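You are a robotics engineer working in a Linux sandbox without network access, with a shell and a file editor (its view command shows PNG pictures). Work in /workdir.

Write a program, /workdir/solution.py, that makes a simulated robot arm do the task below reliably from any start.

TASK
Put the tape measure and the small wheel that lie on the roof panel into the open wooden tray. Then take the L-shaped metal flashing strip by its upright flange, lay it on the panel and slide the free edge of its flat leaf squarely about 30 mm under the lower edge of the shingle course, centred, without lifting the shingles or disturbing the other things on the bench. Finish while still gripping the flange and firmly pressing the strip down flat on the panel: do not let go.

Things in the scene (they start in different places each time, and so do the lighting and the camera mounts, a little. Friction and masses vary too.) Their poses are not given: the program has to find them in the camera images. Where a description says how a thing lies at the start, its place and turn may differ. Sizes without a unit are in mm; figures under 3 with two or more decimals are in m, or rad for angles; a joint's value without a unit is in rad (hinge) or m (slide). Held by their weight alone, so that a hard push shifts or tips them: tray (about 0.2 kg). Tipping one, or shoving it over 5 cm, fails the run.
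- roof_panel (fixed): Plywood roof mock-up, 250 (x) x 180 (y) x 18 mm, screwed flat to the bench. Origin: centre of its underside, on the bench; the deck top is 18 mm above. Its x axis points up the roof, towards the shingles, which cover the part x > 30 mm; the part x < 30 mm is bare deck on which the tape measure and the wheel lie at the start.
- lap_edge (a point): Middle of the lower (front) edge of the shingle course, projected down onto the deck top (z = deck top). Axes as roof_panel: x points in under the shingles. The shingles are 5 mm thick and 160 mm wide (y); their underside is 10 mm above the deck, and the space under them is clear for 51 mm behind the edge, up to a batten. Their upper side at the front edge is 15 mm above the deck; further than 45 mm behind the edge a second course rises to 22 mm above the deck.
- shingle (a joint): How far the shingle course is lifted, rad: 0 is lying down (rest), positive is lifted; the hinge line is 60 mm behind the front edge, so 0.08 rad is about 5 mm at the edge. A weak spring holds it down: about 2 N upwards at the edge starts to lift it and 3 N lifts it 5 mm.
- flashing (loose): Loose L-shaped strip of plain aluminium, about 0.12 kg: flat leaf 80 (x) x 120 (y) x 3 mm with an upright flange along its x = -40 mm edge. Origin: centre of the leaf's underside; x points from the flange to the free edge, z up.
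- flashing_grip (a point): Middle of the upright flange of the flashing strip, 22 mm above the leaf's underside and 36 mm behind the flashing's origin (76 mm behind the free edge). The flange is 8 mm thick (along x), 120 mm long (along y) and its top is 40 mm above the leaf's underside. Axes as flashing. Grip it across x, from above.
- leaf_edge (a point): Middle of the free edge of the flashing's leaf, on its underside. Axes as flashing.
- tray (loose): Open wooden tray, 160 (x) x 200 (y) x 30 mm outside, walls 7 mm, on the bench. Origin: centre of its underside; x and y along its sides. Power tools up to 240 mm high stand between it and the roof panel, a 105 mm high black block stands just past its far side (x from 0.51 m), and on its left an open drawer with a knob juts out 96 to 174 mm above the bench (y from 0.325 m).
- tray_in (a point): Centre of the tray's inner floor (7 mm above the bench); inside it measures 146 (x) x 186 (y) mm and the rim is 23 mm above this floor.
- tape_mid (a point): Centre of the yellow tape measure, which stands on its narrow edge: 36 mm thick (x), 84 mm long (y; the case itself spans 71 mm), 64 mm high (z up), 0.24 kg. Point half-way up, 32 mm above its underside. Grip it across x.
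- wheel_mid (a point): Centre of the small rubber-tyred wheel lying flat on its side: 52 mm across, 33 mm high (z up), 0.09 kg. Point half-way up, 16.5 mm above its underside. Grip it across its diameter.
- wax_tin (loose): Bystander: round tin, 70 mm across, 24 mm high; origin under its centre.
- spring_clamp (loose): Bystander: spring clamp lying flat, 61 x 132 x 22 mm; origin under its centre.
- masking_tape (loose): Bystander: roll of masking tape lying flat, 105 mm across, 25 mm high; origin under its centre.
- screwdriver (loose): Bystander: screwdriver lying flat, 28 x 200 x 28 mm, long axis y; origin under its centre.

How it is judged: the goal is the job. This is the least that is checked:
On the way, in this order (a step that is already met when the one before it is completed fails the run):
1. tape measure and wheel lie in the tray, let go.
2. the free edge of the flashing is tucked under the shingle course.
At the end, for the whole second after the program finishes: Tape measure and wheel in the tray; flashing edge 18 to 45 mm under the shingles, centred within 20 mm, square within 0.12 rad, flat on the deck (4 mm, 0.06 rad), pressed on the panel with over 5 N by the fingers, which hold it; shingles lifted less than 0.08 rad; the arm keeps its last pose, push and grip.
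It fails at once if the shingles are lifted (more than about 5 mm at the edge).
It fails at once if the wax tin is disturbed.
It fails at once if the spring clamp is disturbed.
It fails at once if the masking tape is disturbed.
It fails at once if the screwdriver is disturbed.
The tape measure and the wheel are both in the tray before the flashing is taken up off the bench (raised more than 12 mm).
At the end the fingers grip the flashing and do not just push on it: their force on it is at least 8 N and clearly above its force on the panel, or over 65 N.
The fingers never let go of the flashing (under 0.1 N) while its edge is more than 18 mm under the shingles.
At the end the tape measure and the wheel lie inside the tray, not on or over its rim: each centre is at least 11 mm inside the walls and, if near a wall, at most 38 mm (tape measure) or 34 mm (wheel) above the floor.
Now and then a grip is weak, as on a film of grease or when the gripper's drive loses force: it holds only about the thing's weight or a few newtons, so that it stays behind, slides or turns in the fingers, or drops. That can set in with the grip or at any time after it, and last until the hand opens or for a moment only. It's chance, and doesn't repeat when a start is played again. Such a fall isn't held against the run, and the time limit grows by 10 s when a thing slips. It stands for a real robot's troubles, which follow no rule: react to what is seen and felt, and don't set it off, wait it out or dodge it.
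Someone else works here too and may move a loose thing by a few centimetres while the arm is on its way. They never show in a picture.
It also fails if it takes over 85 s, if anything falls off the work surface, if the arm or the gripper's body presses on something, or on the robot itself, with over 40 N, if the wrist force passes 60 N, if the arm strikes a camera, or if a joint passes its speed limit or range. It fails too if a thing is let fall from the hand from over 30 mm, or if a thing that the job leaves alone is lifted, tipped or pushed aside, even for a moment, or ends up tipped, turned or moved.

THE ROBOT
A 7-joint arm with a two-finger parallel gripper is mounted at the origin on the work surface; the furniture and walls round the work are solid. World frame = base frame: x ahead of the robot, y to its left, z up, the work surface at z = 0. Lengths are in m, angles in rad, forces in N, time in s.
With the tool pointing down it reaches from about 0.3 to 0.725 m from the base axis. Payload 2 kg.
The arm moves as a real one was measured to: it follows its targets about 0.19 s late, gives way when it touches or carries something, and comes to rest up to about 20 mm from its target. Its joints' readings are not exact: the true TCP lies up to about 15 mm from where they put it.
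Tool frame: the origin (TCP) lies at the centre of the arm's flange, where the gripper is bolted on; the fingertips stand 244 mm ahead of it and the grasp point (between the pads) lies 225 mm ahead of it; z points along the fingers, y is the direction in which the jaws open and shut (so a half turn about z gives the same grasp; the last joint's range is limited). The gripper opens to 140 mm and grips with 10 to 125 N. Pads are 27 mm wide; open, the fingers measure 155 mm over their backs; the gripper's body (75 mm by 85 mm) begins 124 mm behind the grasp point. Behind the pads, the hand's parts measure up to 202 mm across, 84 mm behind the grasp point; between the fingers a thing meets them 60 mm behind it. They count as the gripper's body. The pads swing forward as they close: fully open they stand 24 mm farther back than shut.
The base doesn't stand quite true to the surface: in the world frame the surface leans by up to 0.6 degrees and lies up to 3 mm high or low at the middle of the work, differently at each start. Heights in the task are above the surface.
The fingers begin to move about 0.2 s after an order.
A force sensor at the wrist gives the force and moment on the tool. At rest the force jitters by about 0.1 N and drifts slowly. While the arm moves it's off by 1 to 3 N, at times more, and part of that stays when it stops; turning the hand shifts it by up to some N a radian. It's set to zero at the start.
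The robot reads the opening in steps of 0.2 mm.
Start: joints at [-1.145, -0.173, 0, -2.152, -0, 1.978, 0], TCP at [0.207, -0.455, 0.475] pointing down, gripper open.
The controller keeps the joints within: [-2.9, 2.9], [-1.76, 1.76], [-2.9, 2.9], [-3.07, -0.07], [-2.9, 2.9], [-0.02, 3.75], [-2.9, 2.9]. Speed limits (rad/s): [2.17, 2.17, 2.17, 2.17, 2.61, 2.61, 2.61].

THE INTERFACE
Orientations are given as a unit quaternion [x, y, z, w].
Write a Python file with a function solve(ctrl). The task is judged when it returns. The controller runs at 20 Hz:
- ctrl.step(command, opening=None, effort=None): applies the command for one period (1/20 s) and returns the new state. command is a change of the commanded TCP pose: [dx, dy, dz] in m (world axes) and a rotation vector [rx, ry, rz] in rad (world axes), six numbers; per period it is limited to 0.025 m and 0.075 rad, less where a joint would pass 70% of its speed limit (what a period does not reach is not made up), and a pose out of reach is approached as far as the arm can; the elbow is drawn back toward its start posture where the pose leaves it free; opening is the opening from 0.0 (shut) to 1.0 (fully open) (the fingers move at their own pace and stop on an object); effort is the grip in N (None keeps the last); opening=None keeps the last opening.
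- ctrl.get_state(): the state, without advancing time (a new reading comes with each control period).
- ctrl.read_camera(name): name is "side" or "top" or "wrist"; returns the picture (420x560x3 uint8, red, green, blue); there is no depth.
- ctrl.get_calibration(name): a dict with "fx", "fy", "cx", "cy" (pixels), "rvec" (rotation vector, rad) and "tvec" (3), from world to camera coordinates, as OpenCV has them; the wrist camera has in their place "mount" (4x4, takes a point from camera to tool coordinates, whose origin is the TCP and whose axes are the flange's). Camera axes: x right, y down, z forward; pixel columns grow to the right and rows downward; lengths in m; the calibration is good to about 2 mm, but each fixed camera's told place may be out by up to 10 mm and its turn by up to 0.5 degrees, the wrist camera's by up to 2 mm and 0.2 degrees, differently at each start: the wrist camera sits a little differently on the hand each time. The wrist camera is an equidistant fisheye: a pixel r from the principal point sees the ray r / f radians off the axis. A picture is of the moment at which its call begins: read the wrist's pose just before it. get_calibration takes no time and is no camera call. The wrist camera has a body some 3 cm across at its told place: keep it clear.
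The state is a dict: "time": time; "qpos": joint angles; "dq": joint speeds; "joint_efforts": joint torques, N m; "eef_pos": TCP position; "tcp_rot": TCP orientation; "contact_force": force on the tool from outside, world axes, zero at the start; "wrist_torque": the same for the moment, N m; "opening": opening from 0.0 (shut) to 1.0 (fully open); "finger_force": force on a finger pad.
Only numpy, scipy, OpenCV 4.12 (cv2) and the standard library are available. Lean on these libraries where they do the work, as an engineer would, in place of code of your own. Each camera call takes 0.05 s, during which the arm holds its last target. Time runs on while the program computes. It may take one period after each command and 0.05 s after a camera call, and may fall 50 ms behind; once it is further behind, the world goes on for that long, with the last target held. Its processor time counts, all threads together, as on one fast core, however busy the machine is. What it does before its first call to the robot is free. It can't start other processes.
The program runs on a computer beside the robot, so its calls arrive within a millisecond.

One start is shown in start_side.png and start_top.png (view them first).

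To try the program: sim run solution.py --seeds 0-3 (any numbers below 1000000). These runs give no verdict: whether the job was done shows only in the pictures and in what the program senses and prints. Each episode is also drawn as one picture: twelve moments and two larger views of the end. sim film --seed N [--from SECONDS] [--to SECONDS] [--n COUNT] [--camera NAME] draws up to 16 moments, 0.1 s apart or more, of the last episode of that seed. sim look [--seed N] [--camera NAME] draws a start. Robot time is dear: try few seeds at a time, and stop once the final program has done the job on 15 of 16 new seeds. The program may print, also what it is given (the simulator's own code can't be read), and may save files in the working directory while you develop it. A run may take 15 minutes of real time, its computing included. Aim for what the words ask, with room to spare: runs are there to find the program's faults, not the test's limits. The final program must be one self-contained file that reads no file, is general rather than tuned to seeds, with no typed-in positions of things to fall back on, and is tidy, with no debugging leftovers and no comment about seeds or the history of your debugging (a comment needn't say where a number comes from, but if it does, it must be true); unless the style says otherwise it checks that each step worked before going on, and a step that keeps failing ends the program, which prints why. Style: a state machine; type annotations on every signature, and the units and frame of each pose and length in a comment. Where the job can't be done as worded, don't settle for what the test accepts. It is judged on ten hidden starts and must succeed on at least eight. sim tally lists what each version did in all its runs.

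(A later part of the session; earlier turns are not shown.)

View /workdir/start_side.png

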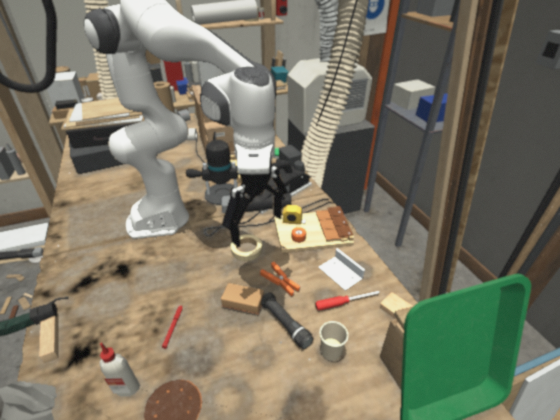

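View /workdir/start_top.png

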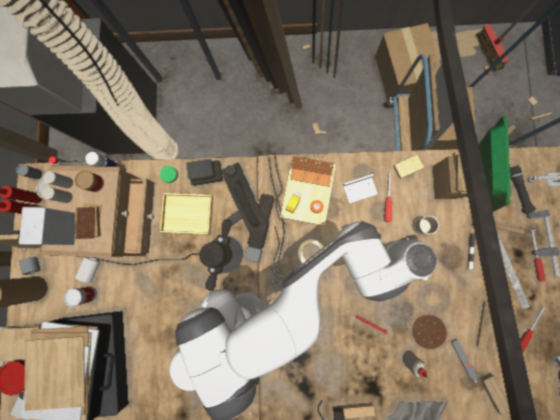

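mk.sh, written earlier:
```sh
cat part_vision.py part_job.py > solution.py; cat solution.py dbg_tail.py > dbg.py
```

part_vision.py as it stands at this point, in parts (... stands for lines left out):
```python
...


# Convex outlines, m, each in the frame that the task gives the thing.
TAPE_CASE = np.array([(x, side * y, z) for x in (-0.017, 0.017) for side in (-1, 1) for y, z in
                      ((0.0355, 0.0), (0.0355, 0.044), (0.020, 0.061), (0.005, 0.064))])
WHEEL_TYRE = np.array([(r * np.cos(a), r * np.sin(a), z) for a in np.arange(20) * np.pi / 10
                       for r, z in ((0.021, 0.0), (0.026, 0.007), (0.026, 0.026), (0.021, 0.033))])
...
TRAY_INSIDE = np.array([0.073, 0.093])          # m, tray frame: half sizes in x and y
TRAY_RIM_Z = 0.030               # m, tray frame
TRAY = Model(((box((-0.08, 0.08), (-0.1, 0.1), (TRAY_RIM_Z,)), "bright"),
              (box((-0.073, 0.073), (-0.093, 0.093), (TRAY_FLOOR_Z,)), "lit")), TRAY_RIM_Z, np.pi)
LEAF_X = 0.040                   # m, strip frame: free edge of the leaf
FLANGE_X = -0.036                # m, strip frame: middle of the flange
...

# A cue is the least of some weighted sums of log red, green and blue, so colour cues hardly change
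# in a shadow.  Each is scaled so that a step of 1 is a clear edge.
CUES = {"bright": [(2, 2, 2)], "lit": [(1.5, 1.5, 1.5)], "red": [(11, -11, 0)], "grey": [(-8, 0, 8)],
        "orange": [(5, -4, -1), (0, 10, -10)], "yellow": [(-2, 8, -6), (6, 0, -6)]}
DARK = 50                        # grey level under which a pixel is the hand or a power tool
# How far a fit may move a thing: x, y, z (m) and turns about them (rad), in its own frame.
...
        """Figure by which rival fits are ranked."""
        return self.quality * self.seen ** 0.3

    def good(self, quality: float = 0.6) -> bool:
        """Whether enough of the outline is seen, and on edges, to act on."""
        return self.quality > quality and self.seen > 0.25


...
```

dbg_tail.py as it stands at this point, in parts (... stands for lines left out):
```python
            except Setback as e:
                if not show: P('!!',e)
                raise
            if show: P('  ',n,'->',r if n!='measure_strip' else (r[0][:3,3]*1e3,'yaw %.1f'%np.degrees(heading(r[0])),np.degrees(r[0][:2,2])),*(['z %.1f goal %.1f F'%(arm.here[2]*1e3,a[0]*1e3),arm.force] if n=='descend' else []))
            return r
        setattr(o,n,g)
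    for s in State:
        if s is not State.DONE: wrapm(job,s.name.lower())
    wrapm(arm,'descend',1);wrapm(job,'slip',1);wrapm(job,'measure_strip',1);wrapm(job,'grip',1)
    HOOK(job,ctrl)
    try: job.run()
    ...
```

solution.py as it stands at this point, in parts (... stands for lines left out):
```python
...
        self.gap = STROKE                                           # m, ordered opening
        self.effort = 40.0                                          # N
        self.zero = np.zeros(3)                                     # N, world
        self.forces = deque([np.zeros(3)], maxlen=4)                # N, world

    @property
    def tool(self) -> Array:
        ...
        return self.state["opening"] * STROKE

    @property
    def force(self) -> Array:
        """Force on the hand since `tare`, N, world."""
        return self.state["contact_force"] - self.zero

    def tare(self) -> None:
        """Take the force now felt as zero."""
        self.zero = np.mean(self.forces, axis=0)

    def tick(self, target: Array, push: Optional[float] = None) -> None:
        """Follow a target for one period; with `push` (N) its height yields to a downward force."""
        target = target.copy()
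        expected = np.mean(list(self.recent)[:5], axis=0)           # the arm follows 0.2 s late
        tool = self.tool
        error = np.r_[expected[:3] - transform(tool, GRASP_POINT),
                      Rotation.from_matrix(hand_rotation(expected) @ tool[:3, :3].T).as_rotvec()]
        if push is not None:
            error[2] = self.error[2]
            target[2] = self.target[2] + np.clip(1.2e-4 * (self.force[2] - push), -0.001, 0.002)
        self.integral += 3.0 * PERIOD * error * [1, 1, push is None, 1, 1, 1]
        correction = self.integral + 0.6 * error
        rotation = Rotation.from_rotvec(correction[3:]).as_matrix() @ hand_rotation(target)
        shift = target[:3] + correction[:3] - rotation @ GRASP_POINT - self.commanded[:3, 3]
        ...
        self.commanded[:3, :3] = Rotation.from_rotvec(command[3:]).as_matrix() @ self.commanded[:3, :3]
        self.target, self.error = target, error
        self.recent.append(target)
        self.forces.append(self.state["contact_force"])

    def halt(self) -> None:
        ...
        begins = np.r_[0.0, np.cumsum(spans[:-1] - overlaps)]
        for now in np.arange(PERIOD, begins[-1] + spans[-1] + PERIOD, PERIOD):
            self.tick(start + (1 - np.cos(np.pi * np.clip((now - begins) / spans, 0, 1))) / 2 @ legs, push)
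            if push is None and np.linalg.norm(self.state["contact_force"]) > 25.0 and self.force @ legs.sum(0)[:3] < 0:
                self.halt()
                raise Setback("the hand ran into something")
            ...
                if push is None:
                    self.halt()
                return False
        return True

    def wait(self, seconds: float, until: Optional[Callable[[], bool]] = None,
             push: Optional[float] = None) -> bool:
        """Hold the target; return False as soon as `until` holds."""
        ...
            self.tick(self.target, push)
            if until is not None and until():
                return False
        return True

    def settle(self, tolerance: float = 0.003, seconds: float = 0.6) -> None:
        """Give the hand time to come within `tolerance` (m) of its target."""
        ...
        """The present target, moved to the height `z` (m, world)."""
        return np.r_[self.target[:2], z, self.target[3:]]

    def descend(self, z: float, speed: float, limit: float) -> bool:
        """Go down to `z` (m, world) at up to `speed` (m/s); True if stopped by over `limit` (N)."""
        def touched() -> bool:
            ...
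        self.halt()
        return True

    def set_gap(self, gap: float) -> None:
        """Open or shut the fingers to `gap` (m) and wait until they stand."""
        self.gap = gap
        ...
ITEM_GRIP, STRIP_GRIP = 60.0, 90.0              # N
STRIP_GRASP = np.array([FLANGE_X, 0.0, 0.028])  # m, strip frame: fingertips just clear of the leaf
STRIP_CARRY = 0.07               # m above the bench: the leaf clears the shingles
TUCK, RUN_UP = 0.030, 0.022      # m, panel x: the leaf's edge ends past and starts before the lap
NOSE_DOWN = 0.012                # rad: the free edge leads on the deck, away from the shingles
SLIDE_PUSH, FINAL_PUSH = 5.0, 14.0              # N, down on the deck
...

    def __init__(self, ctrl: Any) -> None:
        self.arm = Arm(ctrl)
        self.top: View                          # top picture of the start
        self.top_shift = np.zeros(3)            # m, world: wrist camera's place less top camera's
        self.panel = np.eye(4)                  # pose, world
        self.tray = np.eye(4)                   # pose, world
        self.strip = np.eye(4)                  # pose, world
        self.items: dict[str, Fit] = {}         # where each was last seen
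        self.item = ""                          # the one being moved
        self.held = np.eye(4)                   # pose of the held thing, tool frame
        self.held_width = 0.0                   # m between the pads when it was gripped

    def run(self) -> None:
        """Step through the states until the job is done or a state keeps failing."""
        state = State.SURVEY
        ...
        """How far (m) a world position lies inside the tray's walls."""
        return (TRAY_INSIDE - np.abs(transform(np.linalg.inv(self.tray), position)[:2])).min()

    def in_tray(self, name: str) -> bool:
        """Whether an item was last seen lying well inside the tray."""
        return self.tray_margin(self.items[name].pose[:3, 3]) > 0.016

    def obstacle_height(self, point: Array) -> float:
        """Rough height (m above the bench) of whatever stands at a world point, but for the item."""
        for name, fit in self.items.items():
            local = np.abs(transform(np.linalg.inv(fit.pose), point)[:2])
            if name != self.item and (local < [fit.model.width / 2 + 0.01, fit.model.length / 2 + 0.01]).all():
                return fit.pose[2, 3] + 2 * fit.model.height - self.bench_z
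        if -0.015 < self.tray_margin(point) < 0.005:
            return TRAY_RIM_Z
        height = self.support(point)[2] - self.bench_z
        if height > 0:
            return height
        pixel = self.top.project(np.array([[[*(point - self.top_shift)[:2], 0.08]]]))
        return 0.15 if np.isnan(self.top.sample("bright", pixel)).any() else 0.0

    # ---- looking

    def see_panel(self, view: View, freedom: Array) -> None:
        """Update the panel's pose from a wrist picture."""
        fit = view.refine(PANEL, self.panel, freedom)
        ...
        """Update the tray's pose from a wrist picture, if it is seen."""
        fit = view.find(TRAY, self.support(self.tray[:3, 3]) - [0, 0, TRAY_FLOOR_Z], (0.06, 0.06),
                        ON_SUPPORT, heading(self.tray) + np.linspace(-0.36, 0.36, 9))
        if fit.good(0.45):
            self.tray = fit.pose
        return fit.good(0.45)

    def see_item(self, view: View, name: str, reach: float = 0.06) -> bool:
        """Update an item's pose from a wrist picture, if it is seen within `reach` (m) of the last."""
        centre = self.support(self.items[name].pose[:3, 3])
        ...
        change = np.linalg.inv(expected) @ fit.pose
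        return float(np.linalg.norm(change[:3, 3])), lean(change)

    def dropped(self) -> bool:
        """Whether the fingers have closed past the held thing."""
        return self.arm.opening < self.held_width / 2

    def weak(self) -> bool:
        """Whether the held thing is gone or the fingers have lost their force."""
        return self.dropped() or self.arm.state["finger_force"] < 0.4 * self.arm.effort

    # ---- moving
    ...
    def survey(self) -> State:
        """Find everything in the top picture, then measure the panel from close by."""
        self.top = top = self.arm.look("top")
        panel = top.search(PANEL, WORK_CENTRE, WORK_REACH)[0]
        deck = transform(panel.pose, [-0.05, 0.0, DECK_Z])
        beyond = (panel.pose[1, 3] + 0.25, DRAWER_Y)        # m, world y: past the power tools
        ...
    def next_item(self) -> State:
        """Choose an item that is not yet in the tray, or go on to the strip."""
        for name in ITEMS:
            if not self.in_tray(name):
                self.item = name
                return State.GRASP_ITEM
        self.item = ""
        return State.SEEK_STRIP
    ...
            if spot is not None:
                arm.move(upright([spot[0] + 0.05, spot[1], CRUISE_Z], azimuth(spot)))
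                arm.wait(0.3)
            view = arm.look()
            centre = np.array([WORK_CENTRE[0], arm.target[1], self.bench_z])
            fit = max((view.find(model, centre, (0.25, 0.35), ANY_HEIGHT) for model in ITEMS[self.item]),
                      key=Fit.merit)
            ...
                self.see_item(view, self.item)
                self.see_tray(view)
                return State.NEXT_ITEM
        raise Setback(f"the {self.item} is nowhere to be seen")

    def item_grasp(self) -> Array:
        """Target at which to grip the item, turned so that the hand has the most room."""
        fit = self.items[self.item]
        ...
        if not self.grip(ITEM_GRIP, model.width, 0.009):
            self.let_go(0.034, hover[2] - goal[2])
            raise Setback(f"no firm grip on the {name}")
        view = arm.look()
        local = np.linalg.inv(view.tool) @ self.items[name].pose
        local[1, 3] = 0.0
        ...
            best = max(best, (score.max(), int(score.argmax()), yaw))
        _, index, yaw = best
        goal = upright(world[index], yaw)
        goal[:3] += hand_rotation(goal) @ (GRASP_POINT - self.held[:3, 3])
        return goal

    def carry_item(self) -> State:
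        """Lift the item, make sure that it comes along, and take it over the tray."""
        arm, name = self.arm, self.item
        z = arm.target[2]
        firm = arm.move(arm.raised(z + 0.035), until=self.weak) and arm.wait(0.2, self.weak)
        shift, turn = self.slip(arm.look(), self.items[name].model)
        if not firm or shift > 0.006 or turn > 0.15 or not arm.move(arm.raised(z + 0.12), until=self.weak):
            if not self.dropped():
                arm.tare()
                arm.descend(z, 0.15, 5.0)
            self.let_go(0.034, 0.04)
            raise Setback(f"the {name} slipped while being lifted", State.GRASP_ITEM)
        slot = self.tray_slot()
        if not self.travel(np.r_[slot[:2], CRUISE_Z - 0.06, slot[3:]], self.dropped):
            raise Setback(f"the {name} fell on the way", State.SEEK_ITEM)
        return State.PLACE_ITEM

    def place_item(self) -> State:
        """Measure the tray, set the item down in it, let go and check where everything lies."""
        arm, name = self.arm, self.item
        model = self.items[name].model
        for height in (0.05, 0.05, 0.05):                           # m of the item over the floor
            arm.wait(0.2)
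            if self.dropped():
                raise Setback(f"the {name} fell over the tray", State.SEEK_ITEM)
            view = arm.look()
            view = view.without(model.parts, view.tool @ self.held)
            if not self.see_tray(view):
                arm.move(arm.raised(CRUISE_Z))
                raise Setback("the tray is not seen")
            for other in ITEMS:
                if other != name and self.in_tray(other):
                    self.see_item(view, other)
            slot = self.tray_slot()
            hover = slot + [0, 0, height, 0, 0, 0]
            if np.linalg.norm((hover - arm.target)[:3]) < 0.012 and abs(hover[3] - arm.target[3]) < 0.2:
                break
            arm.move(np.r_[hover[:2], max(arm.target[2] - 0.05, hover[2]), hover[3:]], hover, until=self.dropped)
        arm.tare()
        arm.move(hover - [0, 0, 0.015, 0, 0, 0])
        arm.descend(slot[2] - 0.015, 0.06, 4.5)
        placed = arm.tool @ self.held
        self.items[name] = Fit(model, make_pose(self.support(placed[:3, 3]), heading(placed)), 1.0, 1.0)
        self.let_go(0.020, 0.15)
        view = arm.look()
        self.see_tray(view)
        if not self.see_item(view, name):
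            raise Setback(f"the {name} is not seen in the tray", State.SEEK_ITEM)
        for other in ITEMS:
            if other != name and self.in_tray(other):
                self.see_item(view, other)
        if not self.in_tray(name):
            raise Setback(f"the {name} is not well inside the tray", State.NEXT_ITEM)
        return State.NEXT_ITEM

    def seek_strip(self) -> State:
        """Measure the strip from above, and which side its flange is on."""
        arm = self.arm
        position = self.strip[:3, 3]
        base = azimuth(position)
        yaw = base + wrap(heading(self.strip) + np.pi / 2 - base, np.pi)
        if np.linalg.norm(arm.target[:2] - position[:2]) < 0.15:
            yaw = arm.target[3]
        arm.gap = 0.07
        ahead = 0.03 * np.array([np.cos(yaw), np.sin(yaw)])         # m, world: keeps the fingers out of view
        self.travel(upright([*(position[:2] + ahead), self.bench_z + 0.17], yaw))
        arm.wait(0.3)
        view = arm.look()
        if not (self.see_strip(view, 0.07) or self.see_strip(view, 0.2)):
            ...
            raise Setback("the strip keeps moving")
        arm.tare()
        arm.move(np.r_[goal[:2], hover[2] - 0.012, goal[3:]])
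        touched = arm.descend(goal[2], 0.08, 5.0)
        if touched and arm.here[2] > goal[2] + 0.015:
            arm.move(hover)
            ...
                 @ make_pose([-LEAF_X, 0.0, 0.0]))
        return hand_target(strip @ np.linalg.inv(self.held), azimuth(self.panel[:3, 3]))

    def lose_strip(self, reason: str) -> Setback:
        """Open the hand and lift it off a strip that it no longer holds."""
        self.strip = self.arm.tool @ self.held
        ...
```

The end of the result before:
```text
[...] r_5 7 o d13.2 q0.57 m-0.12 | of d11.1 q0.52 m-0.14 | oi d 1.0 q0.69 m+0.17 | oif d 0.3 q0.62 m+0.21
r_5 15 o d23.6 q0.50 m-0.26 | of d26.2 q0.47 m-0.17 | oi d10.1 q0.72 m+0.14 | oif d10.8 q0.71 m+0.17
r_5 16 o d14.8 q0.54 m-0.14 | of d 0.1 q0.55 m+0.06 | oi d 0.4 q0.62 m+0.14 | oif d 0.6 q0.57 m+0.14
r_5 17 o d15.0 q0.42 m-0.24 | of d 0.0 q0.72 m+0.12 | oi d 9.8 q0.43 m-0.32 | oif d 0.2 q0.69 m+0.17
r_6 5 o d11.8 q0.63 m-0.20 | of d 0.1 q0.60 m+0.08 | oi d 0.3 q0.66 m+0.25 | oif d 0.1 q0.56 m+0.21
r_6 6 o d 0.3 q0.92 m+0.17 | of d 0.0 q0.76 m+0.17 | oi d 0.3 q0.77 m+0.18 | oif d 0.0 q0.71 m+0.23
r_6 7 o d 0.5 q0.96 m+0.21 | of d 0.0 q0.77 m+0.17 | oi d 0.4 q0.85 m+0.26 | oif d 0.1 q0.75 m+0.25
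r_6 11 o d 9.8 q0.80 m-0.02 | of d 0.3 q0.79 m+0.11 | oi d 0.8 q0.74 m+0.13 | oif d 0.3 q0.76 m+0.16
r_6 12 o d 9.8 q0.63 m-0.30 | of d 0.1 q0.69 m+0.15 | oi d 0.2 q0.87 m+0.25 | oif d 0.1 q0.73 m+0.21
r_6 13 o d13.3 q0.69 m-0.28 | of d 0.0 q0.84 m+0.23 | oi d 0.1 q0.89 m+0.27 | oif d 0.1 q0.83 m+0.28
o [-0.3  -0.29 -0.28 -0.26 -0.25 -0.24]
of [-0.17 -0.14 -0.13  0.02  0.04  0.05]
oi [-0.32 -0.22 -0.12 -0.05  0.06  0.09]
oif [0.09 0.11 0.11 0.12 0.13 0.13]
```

```bash
cd /workdir; cat > ts.py <<'E'
import pickle,glob
from solution import *
from scipy.optimize import minimize
D=[]
for f in sorted(glob.glob('data/r_*.pkl')):
    cal,log,pics=pickle.load(open(f,'rb')); z0=pics[1]['fits'][1][1][2,3]; row=[]
    for j,p in enumerate(pics):
        v=None; h=p['tool'][2,3]-.225
        for n,pose,q in p['fits'][:3]:
            if n in('wheel0','strip','tape measure0') and q>.7 and abs(pose[2,3]-z0-(0 if n=='strip' else .018))<1e-3 and pose[1,3]<0:
                v=View(p['im'],cal['wrist'],p['tool'])
                if n[0]=='t': pp=pose.copy(); pp[2,3]+=.004*(1-(h-.055)/.19); D.append((v,pp))
                else:
                    g=v.refine(STRIP if n=='strip' else ITEMS['wheel'][0],pose,ANY_HEIGHT); row.append(f'{n[0]}@{h*1e3:.0f}:{(g.pose[2,3]-pose[2,3])*1e3:+.1f}({g.quality:.2f})')
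                    if n=='strip': break
    print(f,*row)
def mk(a):
    a=np.array(a)/1e3
    return Model(((np.array([(sx*x,s*y,z) for sx in(-1,1) for s in(-1,1) for x,y,z in((a[0],a[1],0),(a[0],a[2],a[3]),(a[4],a[5],a[6]),(a[4],.005,.064))]),'yellow'),),.032,np.pi)
def cost(a): return -np.mean([v.refine(mk(a),p,ON_SUPPORT,(4,3)).quality for v,p in D])
x0=np.array([17,35.5,35.5,44,17,20,61.]); print(len(D),cost(x0))
r=minimize(cost,x0,method='Nelder-Mead',options=dict(maxfev=300,initial_simplex=np.vstack([x0,x0-2*np.eye(7)]))); print(r.x.round(1),r.fun)
print([round((v.refine(mk(r.x),p,ANY_HEIGHT).pose[2,3]-p[2,3])*1e3,1) for v,p in D])
E
python3 ts.py; grep -A8 "descend -> True z 33.8" data/r_2.txt
```

```text
data/r_0.pkl w@106:+0.4(0.97) s@178:+6.4(0.97) s@90:+5.0(0.96)
data/r_1.pkl
data/r_2.pkl w@104:+0.2(0.98) s@176:+7.9(0.97) s@90:+7.1(0.95)
data/r_3.pkl w@103:+0.5(0.98) s@172:+6.3(0.98) s@89:+6.3(0.96) s@171:+6.5(0.98) s@89:+5.7(0.96)
data/r_4.pkl w@102:-2.5(0.99) s@174:+2.7(0.99) s@87:+0.3(0.96) s@32:-0.0(0.99)
data/r_5.pkl w@100:-0.7(0.99) w@98:+2.4(0.91) w@98:+0.4(0.98) s@172:+3.9(0.98) s@87:+1.8(0.95)
data/r_6.pkl w@106:+0.8(0.98) s@177:+6.4(0.97) s@90:+3.8(0.96)
13 -0.7695627235260599
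[15.8 33.4 34.5 42.8 16.8 21.2 61.8] -0.9599444413144261
[np.float64(-0.2), np.float64(-0.3), np.float64(0.1), np.float64(-0.2), np.float64(1.8), np.float64(-0.6), np.float64(0.2), np.float64(2.2), np.float64(-1.4), np.float64(3.4), np.float64(-0.6), np.float64(3.0), np.float64(0.2)]
37.69    descend -> True z 33.8 goal 34.0 F [-0.8  1.1  5.5]
39.04    grip -> True
39.09 look 18 here [ 534.2 -490.5   40.6] [-50.8  -1.1  -0. ] err [ 2.1 -2.2  0.8] F [-0.2 -0.4  0.3] gap 4.8 ff 89
39.09     strip [ 503.  -510.8   11.9] -140.8 n[-0.3  1.4] q0.99 s0.49
39.09 == carry_strip 
39.64 look 19 here [ 531.4 -486.9   55.9] [-50.9  -0.6   0.3] err [-0.7  1.3 -6. ] F [ 0.3 -0.3 -1.2] gap 4.8 ff 89
39.64     strip [ 500.2 -506.9   27.1] -140.8 n[0.1 0.8] q0.99 s0.49
39.64    slip -> (0.0001594098528854378, 0.0033269862182104025)
42.59 == lay_strip
```

```bash
cd /workdir; python3 - <<'E'
s=open('part_vision.py').read()
def rep(a,b):
    global s
    assert s.count(a)==1,(s.count(a),a)
    s=s.replace(a,b)
rep('''for x in (-0.017, 0.017) for side in (-1, 1) for y, z in
                      ((0.0355, 0.0), (0.0355, 0.044), (0.020, 0.061), (0.005, 0.064))])''','''for x in (-0.0165, 0.0165) for side in (-1, 1) for y, z in
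                      ((0.0335, 0.0), (0.0345, 0.043), (0.021, 0.0615), (0.005, 0.064))])''')
rep('''              (box((-0.073, 0.073), (-0.093, 0.093), (TRAY_FLOOR_Z,))''','''              (box((-0.073, 0.073), (-0.093, 0.093), (TRAY_RIM_Z,)), "shade"),
              (box((-0.073, 0.073), (-0.093, 0.093), (TRAY_FLOOR_Z,))''')
rep('''CUES = {"bright": [(2, 2, 2)], "lit": [(1.5, 1.5, 1.5)], "red": [(11, -11, 0)], "grey": [(-8, 0, 8)],
''','''CUES = {"bright": [(2, 2, 2)], "lit": [(1.5, 1.5, 1.5)], "shade": [(-2, -2, -2)],
        "red": [(11, -11, 0)], "grey": [(-8, 0, 8)],
''')
rep('''    def good(self, quality: float = 0.6) -> bool:''','''    def good(self, quality: float = 0.6, seen: float = 0.3) -> bool:''')
rep("self.seen > 0.25","self.seen > seen")
open('part_vision.py','w').write(s)

s=open('part_job.py').read()
def between(a,b,new):
    global s
    i=s.index(a); j=s.index(b,i); s=s[:i]+new+s[j:]
rep('''        self.forces = deque([np.zeros(3)], maxlen=4)                # N, world
''','''        self.readings = deque([self.state], maxlen=3)
''')
between('    @property\n    def force','    def tick','''    @property
    def force(self) -> Array:
        """Force on the hand since `tare`, without single spikes, N, world."""
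        return np.median([reading["contact_force"] for reading in self.readings], axis=0) - self.zero

    @property
    def squeeze(self) -> float:
        """Highest force on a pad in the last few periods, N."""
        return max(reading["finger_force"] for reading in self.readings)

    def tare(self) -> None:
        """Take the force now felt as zero."""
        self.zero = self.zero + self.force

''')
rep('self.forces.append(self.state["contact_force"])','self.readings.append(self.state)')
rep("3.0 * PERIOD * error","2.7 * PERIOD * error"); rep("self.integral + 0.6 * error","self.integral + 0.5 * error")
between('            if push is None and np.linalg.norm(self.state','        return True\n\n    def wait','''            force = self.force + self.zero
            if push is None and np.linalg.norm(force) > 20.0 and force @ (self.target - self.here)[:3] < 0:
                self.halt()
                raise Setback("the hand ran into something")
            if until is not None and until():
                return False
''')
between('    def descend','    def set_gap','''    def descend(self, z: float, speed: float) -> bool:
        """Go down to `z` (m, world) at up to `speed` (m/s); True if something stops the hand first."""
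        def touched() -> bool:
            return self.state["contact_force"][2] - self.zero[2] > 7.0

        if self.move(self.raised(z), speed=speed, until=touched) and self.wait(0.25, touched):
            return False
        self.halt()
        return True

    def set_down(self, z: float, doubt: float) -> bool:
        """Lower a held thing, which should land at `z` (m, world) or up to `doubt` (m) sooner.

        The last stretch is slow and steady, so that only a real contact ends it.  True if one did.
        """
        if self.target[2] > z + doubt:
            self.move(self.raised(z + doubt), speed=0.2)
        while self.target[2] > z - 0.022:
            self.tick(self.target - [0, 0, 0.025 * PERIOD, 0, 0, 0])
            if self.force[2] > 5.5 and self.here[2] < z + doubt + 0.01:
                self.halt()
                return True
        self.halt()
        return False

''')
rep('''        self.held_width = 0.0                   # m between the pads when it was gripped
''','''        self.held_width = 0.0                   # m between the pads when it was gripped
        self.bad_yaws: list[float] = []         # rad, world: where the fingers were kept from the item
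''')
rep('''        self.top: View                          # top picture of the start
''','''        self.top: View                          # top picture of the start
        self.tools: Array                       # its pixels that show the dark power tools
''')
between('    def in_tray','    # ---- looking','''    def in_tray(self, name: str) -> bool:
        """Whether an item was last seen lying well inside the tray."""
        position = self.items[name].pose[:3, 3]
        return self.tray_margin(position) > 0.014 and position[2] < self.bench_z + TRAY_RIM_Z

    def obstacle_height(self, point: Array) -> float:
        """Rough height (m above the bench) of whatever stands at a world point, but for the item."""
        for name, fit in self.items.items():
            local = np.abs(transform(np.linalg.inv(fit.pose), point)[:2])
            if name != self.item and (local < [fit.model.width / 2 + 0.005, fit.model.length / 2 + 0.005]).all():
                return fit.pose[2, 3] + 2 * fit.model.height - self.bench_z
        if -0.012 < self.tray_margin(point) < 0.003:
            return TRAY_RIM_Z
        height = self.support(point)[2] - self.bench_z
        if height > 0:
            return height
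        column, row = self.top.project(np.array([*(point - self.top_shift)[:2], 0.08])).astype(int)
        dark = self.tools[np.clip(row, 0, self.tools.shape[0] - 1), np.clip(column, 0, self.tools.shape[1] - 1)]
        return 0.15 if dark or point[1] > DRAWER_Y else 0.0

''')
s=s.replace("fit.good(0.45)","fit.good(0.4)")
between('    def see_item','    def dropped','''    def see_item(self, view: View, name: str) -> bool:
        """Update an item's pose from a wrist picture, if it is seen near where it last was."""
        last = self.items[name].pose[:3, 3]
        centres = [self.support(last)] + ([last] if last[2] > self.support(last)[2] + 0.015 else [])
        fits = [view.find(model, centre, (0.06, 0.06), ANY_HEIGHT) for model in ITEMS[name] for centre in centres]
        fit = max(fits, key=Fit.merit)
        if not fit.good():
            return False
        under = self.support(fit.pose[:3, 3])
        if fit.pose[2, 3] < under[2] + 0.015:
            fit = view.refine(fit.model, make_pose(under, heading(fit.pose)), ON_SUPPORT)
        self.items[name] = fit
        return True

    def see_others(self, view: View) -> None:
        """Update from a wrist picture the items that were put in the tray before."""
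        for name in ITEMS:
            if name != self.item and self.in_tray(name):
                self.see_item(view, name)

    def see_strip(self, view: View, reach: float) -> bool:
        """Update the strip's pose from a wrist picture, if it is seen within `reach` (m) of the last."""
        rough = view.find(STRIP, self.support(self.strip[:3, 3]), (reach, reach), ON_SUPPORT).pose
        start = make_pose(self.support(rough[:3, 3]))
        start[:3, :3] = self.panel[:3, :3]
        starts = [start @ make_pose([0, 0, 0], heading(rough) - heading(start) + turn) for turn in (0.0, np.pi)]
        far = (12, 8, 5, 3, 3)
        # Which side the flange is on shows best with the height held; then the height is freed.
        fit = max((view.refine(STRIP, pose, ON_SUPPORT, far) for pose in starts), key=Fit.merit)
        fit = view.refine(STRIP, fit.pose, ANY_HEIGHT)
        if fit.quality < 0.88 or abs(fit.pose[2, 3] - start[2, 3]) > 0.014:
            # After a fall it may lean on the panel or on the shingles.
            fits = [view.refine(STRIP, pose @ displacement([0, 0, 0.01, roll, pitch, 0]), ANY_POSE, far)
                    for pose in starts for roll, pitch in ((0.2, 0), (-0.2, 0), (0, 0.25), (0, -0.25))]
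            fits = [other for other in fits if other.quality > fit.quality + 0.05
                    and transform(other.pose, STRIP.parts[0][0])[:, 2].min() > self.bench_z - 0.008]
            fit = max(fits, key=Fit.merit, default=fit)
        if fit.good():
            self.strip = fit.pose
        return fit.good()

    def see_held(self, view: View, model: Model) -> Optional[Array]:
        """Pose of the held thing in the tool frame, or None if it is not about where it was."""
        fit = view.refine(model, view.tool @ self.held, IN_HAND)
        return np.linalg.inv(view.tool) @ fit.pose if fit.good(0.6, 0.15) else None

    def slipped(self, view: View, model: Model) -> bool:
        """Whether the grip is weak, or the held thing has slid or turned between the pads."""
        held = self.see_held(view, model)
        if held is None or self.weak():
            return True
        change = np.linalg.inv(self.held) @ held
        shift, turn = (0.004, 0.06) if model is STRIP else (0.006, 0.2)         # m, rad
        return bool(np.linalg.norm(change[:3, 3]) > shift or lean(change) > turn)

''')
rep('self.arm.state["finger_force"] < 0.4','self.arm.squeeze < 0.4')
rep('''        panel = top.search(PANEL''','''        grey = top.image.max(axis=2)
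        self.tools = cv2.morphologyEx(np.uint8(grey < 0.45 * np.percentile(grey, 70)), cv2.MORPH_OPEN, np.ones((4, 4)))
        panel = top.search(PANEL''')
rep('''            if not self.in_tray(name):
                self.item = name
''','''            if not self.in_tray(name):
                self.item, self.bad_yaws = name, []
''')
between('            view = arm.look()\n            centre = np.array([WORK','        raise Setback(f"the {self.item} is nowhere','''            view = arm.look()
            self.see_tray(view)
            for height in (0.01, 0.10):                             # m: on the bench, or up on a tool
                centre = np.array([WORK_CENTRE[0], arm.target[1], self.bench_z + height])
                fit = max((view.find(model, centre, (0.25, 0.3), ANY_HEIGHT, np.arange(0, np.pi, 0.26))
                           for model in ITEMS[self.item]), key=Fit.merit)
                if fit.good(0.65, 0.5):
                    self.items[self.item] = fit
                    self.see_item(view, self.item)
                    self.see_others(view)
                    return State.NEXT_ITEM
''')
between('    def item_grasp','        view = arm.look()\n        local','''    def item_grasp(self) -> tuple[Array, bool]:
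        """Target at which to grip the item with the most room for the hand, and whether that is tight."""
        fit = self.items[self.item]
        x, y, z = fit.pose[:3, 3]
        step = np.pi if fit.model.symmetry else np.pi / 8
        base = azimuth([x, y])
        first = base + wrap(heading(fit.pose) + np.pi / 2 - base, step) * bool(fit.model.symmetry)
        tip_z = z + (0.012 if fit.model.height > 0.02 else 0.008)
        # Points on the hand's underside: along the jaws from the item's side (m), and above the tips (m).
        profile = ((0.012, 0.0), (0.026, 0.0), (0.045, 0.06), (0.065, 0.09))

        def clashes(yaw: float) -> int:
            jaws, side = np.array([np.sin(yaw), -np.cos(yaw), 0]), np.array([np.cos(yaw), np.sin(yaw), 0])
            return sum(self.obstacle_height(fit.pose[:3, 3] + sign * (fit.model.width / 2 + out) * jaws
                                            + across * side) > tip_z + up - self.bench_z
                       for sign in (-1, 1) for across in (-0.02, 0.02) for out, up in profile)

        def cost(yaw: float) -> float:
            tried = sum(abs(wrap(yaw - bad, np.pi)) < 0.3 for bad in self.bad_yaws)
            return clashes(yaw) + 4 * tried + 0.3 * abs(yaw - self.arm.target[3])

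        yaw = min((yaw for yaw in first + step * np.arange(-8, 9) if abs(yaw - base) < 2.0), key=cost)
        on_deck = abs(self.support(fit.pose[:3, 3])[2] - self.bench_z - DECK_Z) < 0.001
        return upright([x, y, tip_z + TIP], yaw), clashes(yaw) > 0 or not on_deck

    def grasp_item(self) -> State:
        """Line up over the item until it is seen between the fingers, go down and grip it."""
        arm, name = self.arm, self.item
        goal, tight = self.item_grasp()
        for _ in range(5):
            model = self.items[name].model
            arm.gap = model.width + 0.034
            hover = goal + [0, 0, max(2 * model.height + 0.02, 0.12 * tight), 0, 0, 0]
            self.travel(hover)
            arm.settle()
            if not self.see_item(arm.look(), name):
                raise Setback(f"the {name} is not where it was", State.SEEK_ITEM)
            if self.in_tray(name):
                return State.NEXT_ITEM
            goal, tight = self.item_grasp()
            if (np.linalg.norm((goal - hover)[:2]) < 0.012 and abs(goal[3] - hover[3]) < 0.2
                    and model is self.items[name].model):
                break
        else:
            raise Setback(f"the {name} keeps moving")
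        arm.tare()
        arm.move(np.r_[goal[:2], hover[2] - 0.012, goal[3:]])
        touched = arm.descend(goal[2], 0.07 if tight else 0.11)
        if touched and arm.here[2] > goal[2] + model.height:
            self.bad_yaws.append(goal[3])
            arm.move(hover)
            raise Setback(f"the fingers were stopped above the {name}")
        if touched:
            arm.move(arm.raised(arm.target[2] + 0.004))
        if not self.grip(ITEM_GRIP, model.width, 0.009):
            self.let_go(0.034, hover[2] - goal[2])
            raise Setback(f"no firm grip on the {name}")
''')
rep('''        goal[:3] += hand_rotation(goal) @ (GRASP_POINT - self.held[:3, 3])
''','''        corners = (transform(self.held, model.parts[0][0]) - GRASP_POINT) @ hand_rotation(goal).T
        goal[:3] -= [*(corners.min(0) + corners.max(0))[:2] / 2, corners[:, 2].min()]
''')
between('    def carry_item','    def seek_strip','''    def carry_item(self) -> State:
        """Lift the item, make sure that it comes along, and take it over the tray."""
        arm, name = self.arm, self.item
        start = arm.target

        def trouble() -> bool:
            return self.dropped() or self.weak() and np.linalg.norm((arm.target - start)[:2]) < 0.05

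        if arm.move(arm.raised(start[2] + 0.035), until=self.weak):
            arm.wait(0.2)
            if not self.slipped(arm.look(), self.items[name].model):
                slot = self.tray_slot()
                if self.travel(np.r_[slot[:2], CRUISE_Z - 0.06, slot[3:]], trouble):
                    return State.PLACE_ITEM
        arm.move(np.r_[start[:2], arm.target[2], start[3:]], until=self.dropped)
        if not self.dropped():
            arm.move(arm.raised(min(arm.target[2], start[2] + 0.05)), speed=0.3, until=self.dropped)
        fell = self.dropped() and arm.here[2] > start[2] + 0.08
        if not self.dropped():
            arm.set_down(start[2], 0.035)
        self.let_go(0.034, 0.0)
        raise Setback(f"the {name} slipped", State.SEEK_ITEM if fell else State.GRASP_ITEM)

    def place_item(self) -> State:
        """Measure the tray, set the item down in it, let go and check where everything lies."""
        arm, name = self.arm, self.item
        model = self.items[name].model
        for _ in range(4):
            arm.wait(0.2)
            if self.dropped():
                raise Setback(f"the {name} fell over the tray", State.SEEK_ITEM)
            view = arm.look()
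            held = self.see_held(view, model)
            doubt = 0.045 if held is None else 0.008                # m that it may hang lower than thought
            self.held = self.held if held is None else held
            view = view.without(model.parts, view.tool @ self.held)
            if not self.see_tray(view):
                arm.move(arm.raised(CRUISE_Z))
                raise Setback("the tray is not seen")
            self.see_others(view)
            slot = self.tray_slot()
            hover = slot + [0, 0, 0.04 + doubt, 0, 0, 0]
            if np.linalg.norm((hover - arm.target)[:3]) < 0.012 and abs(hover[3] - arm.target[3]) < 0.2:
                break
            arm.move(np.r_[hover[:2], max(arm.target[2] - 0.05, hover[2]), hover[3:]], hover, until=self.dropped)
        arm.tare()
        arm.move(np.r_[slot[:2], hover[2] - 0.006, slot[3:]])
        if not self.dropped():
            arm.set_down(slot[2], doubt)
        if self.dropped():
            raise Setback(f"the {name} fell over the tray", State.SEEK_ITEM)
        if arm.here[2] > slot[2] + doubt + 0.007:
            arm.move(hover)
            raise Setback(f"the {name} met something above the tray's floor")
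        placed = arm.tool @ self.held
        self.items[name] = Fit(model, make_pose(self.support(placed[:3, 3]), heading(placed)), 1.0, 1.0)
        self.let_go(0.020, 0.15)
        view = arm.look()
        self.see_tray(view)
        self.see_others(view)
        if not self.see_item(view, name):
            raise Setback(f"the {name} is not seen in the tray", State.SEEK_ITEM)
        if not self.in_tray(name):
            raise Setback(f"the {name} is not well inside the tray", State.NEXT_ITEM)
        return State.NEXT_ITEM

''')
rep("touched = arm.descend(goal[2], 0.08, 5.0)","touched = arm.descend(goal[2], 0.08)")
between('    def lose_strip','def solve','''    def release_strip(self, reason: str, state: State) -> Setback:
        """Open the hand from a strip that is set down or has fallen; the setback that follows."""
        self.strip = self.arm.tool @ self.held
        self.let_go(0.036, 0.0)
        return Setback(reason, state)

    def carry_strip(self) -> State:
        """Lift the strip, make sure that it comes along, and turn it over the bare deck."""
        arm = self.arm
        z = arm.target[2]
        if not (arm.move(arm.raised(z + 0.022), until=self.weak) and arm.wait(0.2)) or self.slipped(arm.look(), STRIP):
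            if not self.dropped():
                arm.set_down(z, 0.022)
            raise self.release_strip("the strip slipped while being lifted", State.GRASP_STRIP)
        over = self.strip_target(-RUN_UP, STRIP_CARRY - DECK_Z)
        if np.linalg.norm((over - arm.target)[:2]) < 0.02 and abs(over[3] - arm.target[3]) < 0.2:
            over = self.strip_target(-RUN_UP, STRIP_HOVER)
        if not arm.move(arm.raised(max(over[2], arm.target[2])), over, self.strip_target(-RUN_UP, STRIP_HOVER),
                        until=self.dropped):
            raise self.release_strip("the strip fell on the way", State.SEEK_STRIP)
        return State.LAY_STRIP

    def measure_strip(self) -> Array:
        """Pose of the held leaf's edge in the lap's frame; a setback if the strip has slipped."""
        view = self.arm.look()
        strip = view.tool @ self.held
        if self.slipped(view.without(PANEL.parts[1:], self.panel), STRIP):
            raise Setback("the strip has slipped", State.REGRIP_STRIP)
        self.see_panel(view.without(STRIP.parts, strip), ANY_POSE * [1, 1, 0.5, 0.05, 0.05, 1])
        lap = self.panel @ make_pose([LAP_X, 0.0, DECK_Z])
        return np.linalg.inv(lap) @ strip @ make_pose([LEAF_X, 0.0, 0.0])

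    def lay_strip(self) -> State:
        """Set the strip down on the deck, square to the lap and short of it."""
        arm = self.arm
        arm.settle()
        self.measure_strip()
        arm.tare()
        arm.move(self.strip_target(-RUN_UP, 0.010), speed=0.06)
        if not arm.set_down(self.strip_target(-RUN_UP, 0.0)[2], 0.010):
            raise Setback("the deck was not felt", State.REGRIP_STRIP)
        arm.wait(0.4, push=SLIDE_PUSH)
        return State.TUCK_STRIP

    def tuck_strip(self) -> State:
        """Slide the leaf along the deck and under the shingles."""
        arm = self.arm

        def blocked() -> bool:
            return self.weak() or np.linalg.norm(arm.force[:2]) > 15.0

        for _ in range(4):
            edge = self.measure_strip()
            if abs(edge[2, 3]) > 0.006:
                raise Setback("the leaf's edge is not on the deck", State.REGRIP_STRIP)
            if abs(edge[0, 3] - TUCK) < 0.004 and abs(edge[1, 3]) < 0.006 and abs(heading(edge)) < 0.04:
                return State.PRESS_STRIP
            if not (arm.move(self.strip_target(TUCK, 0.0), speed=0.05, until=blocked, push=SLIDE_PUSH)
                    and arm.wait(0.5, blocked, SLIDE_PUSH)):
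                raise Setback("the strip jammed or the grip failed", State.REGRIP_STRIP)
        raise Setback("the strip does not reach its place", State.REGRIP_STRIP)

    def press_strip(self) -> State:
        """Press the strip flat, and check place, grip and push."""
        arm = self.arm
        arm.move(self.strip_target(TUCK, 0.0, NOSE_DOWN / 2), push=FINAL_PUSH)
        arm.wait(1.3, self.weak, FINAL_PUSH)
        edge = self.measure_strip()
        arm.wait(PERIOD, push=FINAL_PUSH)
        if arm.state["finger_force"] < 0.8 * STRIP_GRIP:
            raise Setback("the grip gave way under the push", State.REGRIP_STRIP)
        if abs(edge[0, 3] - TUCK) > 0.007 or abs(edge[1, 3]) > 0.010 or abs(heading(edge)) > 0.06:
            raise Setback("the strip moved under the push", State.TUCK_STRIP)
        if arm.force[2] < 0.75 * FINAL_PUSH:
            raise Setback("the push is too light")
        print(f"Edge {edge[0, 3] * 1e3:.0f} mm under the shingles, {edge[1, 3] * 1e3:.0f} mm off centre, "
              f"{heading(edge):.3f} rad off square; push {arm.force[2]:.0f} N, "
              f"grip {arm.state['finger_force']:.0f} N.")
        return State.DONE

    def regrip_strip(self) -> State:
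        """Draw the strip clear of the shingles and set it down, so that the hand may open."""
        arm = self.arm
        clear = self.strip_target(-RUN_UP, 0.0)
        if arm.here[2] < clear[2] + 0.008:
            arm.move(clear, speed=0.07, push=3.0)
            arm.wait(0.4, push=3.0)
            if np.linalg.norm((arm.here - clear)[:2]) > RUN_UP:
                raise Setback("the strip is stuck under the shingles")
            arm.halt()
        elif not self.dropped():
            arm.set_down(clear[2], STRIP_HOVER)
        self.strip = arm.tool @ self.held
        self.let_go(0.036, 0.0)
        return State.GRASP_STRIP


''')
rep("TUCK, RUN_UP =","STRIP_HOVER = 0.028              # m above the deck: where the strip is checked before it is laid\nTUCK, RUN_UP =")
open('part_job.py','w').write(s)
s=open('dbg_tail.py').read()
rep("r if n!='measure_strip' else (r[0][:3,3]*1e3,'yaw %.1f'%np.degrees(heading(r[0])),np.degrees(r[0][:2,2]))","r if n!='measure_strip' else (r[:3,3]*1e3,'yaw %.1f'%np.degrees(heading(r)),np.degrees(r[:2,2]))")
rep("if n=='descend'","if n in('descend','set_down')")
rep("wrapm(job,'slip',1)","wrapm(job,'slipped',1);wrapm(arm,'set_down',1)")
open('dbg_tail.py','w').write(s)
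E
sh mk.sh; python3 - <<'E'
import cv2,numpy as np
ims=[]
for k in (0,6,11,14,17,8):
    im=cv2.imread(f'/workdir/data/top{k}.png'); g=im.max(2); m=cv2.morphologyEx(np.uint8(g<.45*np.percentile(g,70)),cv2.MORPH_OPEN,np.ones((4,4))); im[m>0,0]=255; ims.append(cv2.resize(im[135:305,130:430],None,fx=2,fy=2))
cv2.imwrite('/workdir/m2.png',np.vstack([np.hstack(ims[:3]),np.hstack(ims[3:])]))
E
sim run dbg.py --seeds 7-12
```

View /workdir/m2.png

```text
seed 7: ran (47.81 s, 2.06 s of it while the program computed)
  peaks (forces smoothed over 0.04 s; joint_speed as a share of its limit): {'wrist_N': 14.21, 'joint_speed': 0.47}
  printed:
    Edge 33 mm under the shingles, -1 mm off centre, -0.001 rad off square; push 15 N, grip 91 N.
    Done at 46.5 s.
    log 8
seed 8: ran (49.65 s, 2.0 s of it while the program computed)
  peaks (forces smoothed over 0.04 s; joint_speed as a share of its limit): {'wrist_N': 13.7, 'joint_speed': 0.49}; upsets: ['tray was moved 16 mm at 12.0 s']
  printed:
    Edge 32 mm under the shingles, -1 mm off centre, 0.000 rad off square; push 14 N, grip 91 N.
    Done at 48.4 s.
    log 9
seed 9: ran (57.81 s, 2.16 s of it while the program computed)
  peaks (forces smoothed over 0.04 s; joint_speed as a share of its limit): {'wrist_N': 14.68, 'joint_speed': 0.49}; upsets: ['tray was moved 22 mm at 12.1 s']
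  printed:
    43.2 s, LAY_STRIP: the strip has slipped
    Edge 32 mm under the shingles, -1 mm off centre, 0.001 rad off square; push 15 N, grip 89 N.
    Done at 56.5 s.
    log 10
seed 10: ran (47.52 s, 1.87 s of it while the program computed)
  peaks (forces smoothed over 0.04 s; joint_speed as a share of its limit): {'wrist_N': 14.87, 'joint_speed': 0.49}
  printed:
    Edge 32 mm under the shingles, -1 mm off centre, 0.000 rad off square; push 14 N, grip 90 N.
    Done at 46.2 s.
    log 7
seed 11: ran (61.74 s, 2.39 s of it while the program computed)
  peaks (forces smoothed over 0.04 s; joint_speed as a share of its limit): {'wrist_N': 14.56, 'joint_speed': 0.48}
  printed:
    39.3 s, CARRY_STRIP: the strip slipped while being lifted
    47.7 s, LAY_STRIP: the strip has slipped
    Edge 32 mm under the shingles, -1 mm off centre, -0.000 rad off square; push 15 N, grip 89 N.
    Done at 60.4 s.
    log 12
seed 12: ran (48.3 s, 1.95 s of it while the program computed)
  peaks (forces smoothed over 0.04 s; joint_speed as a share of its limit): {'wrist_N': 13.67, 'joint_speed': 0.49}
  printed:
    Edge 32 mm under the shingles, -1 mm off centre, 0.001 rad off square; push 14 N, grip 92 N.
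    Done at 47.0 s.
    log 11
seed 7 drawn, picture: /workdir/pics/film_17_7.png
seed 8 drawn, picture: /workdir/pics/film_17_8.png
seed 9 drawn, picture: /workdir/pics/film_17_9.png
seed 10 drawn, picture: /workdir/pics/film_17_10.png
seed 11 drawn, picture: /workdir/pics/film_17_11.png
seed 12 drawn, picture: /workdir/pics/film_17_12.png
6 run
```

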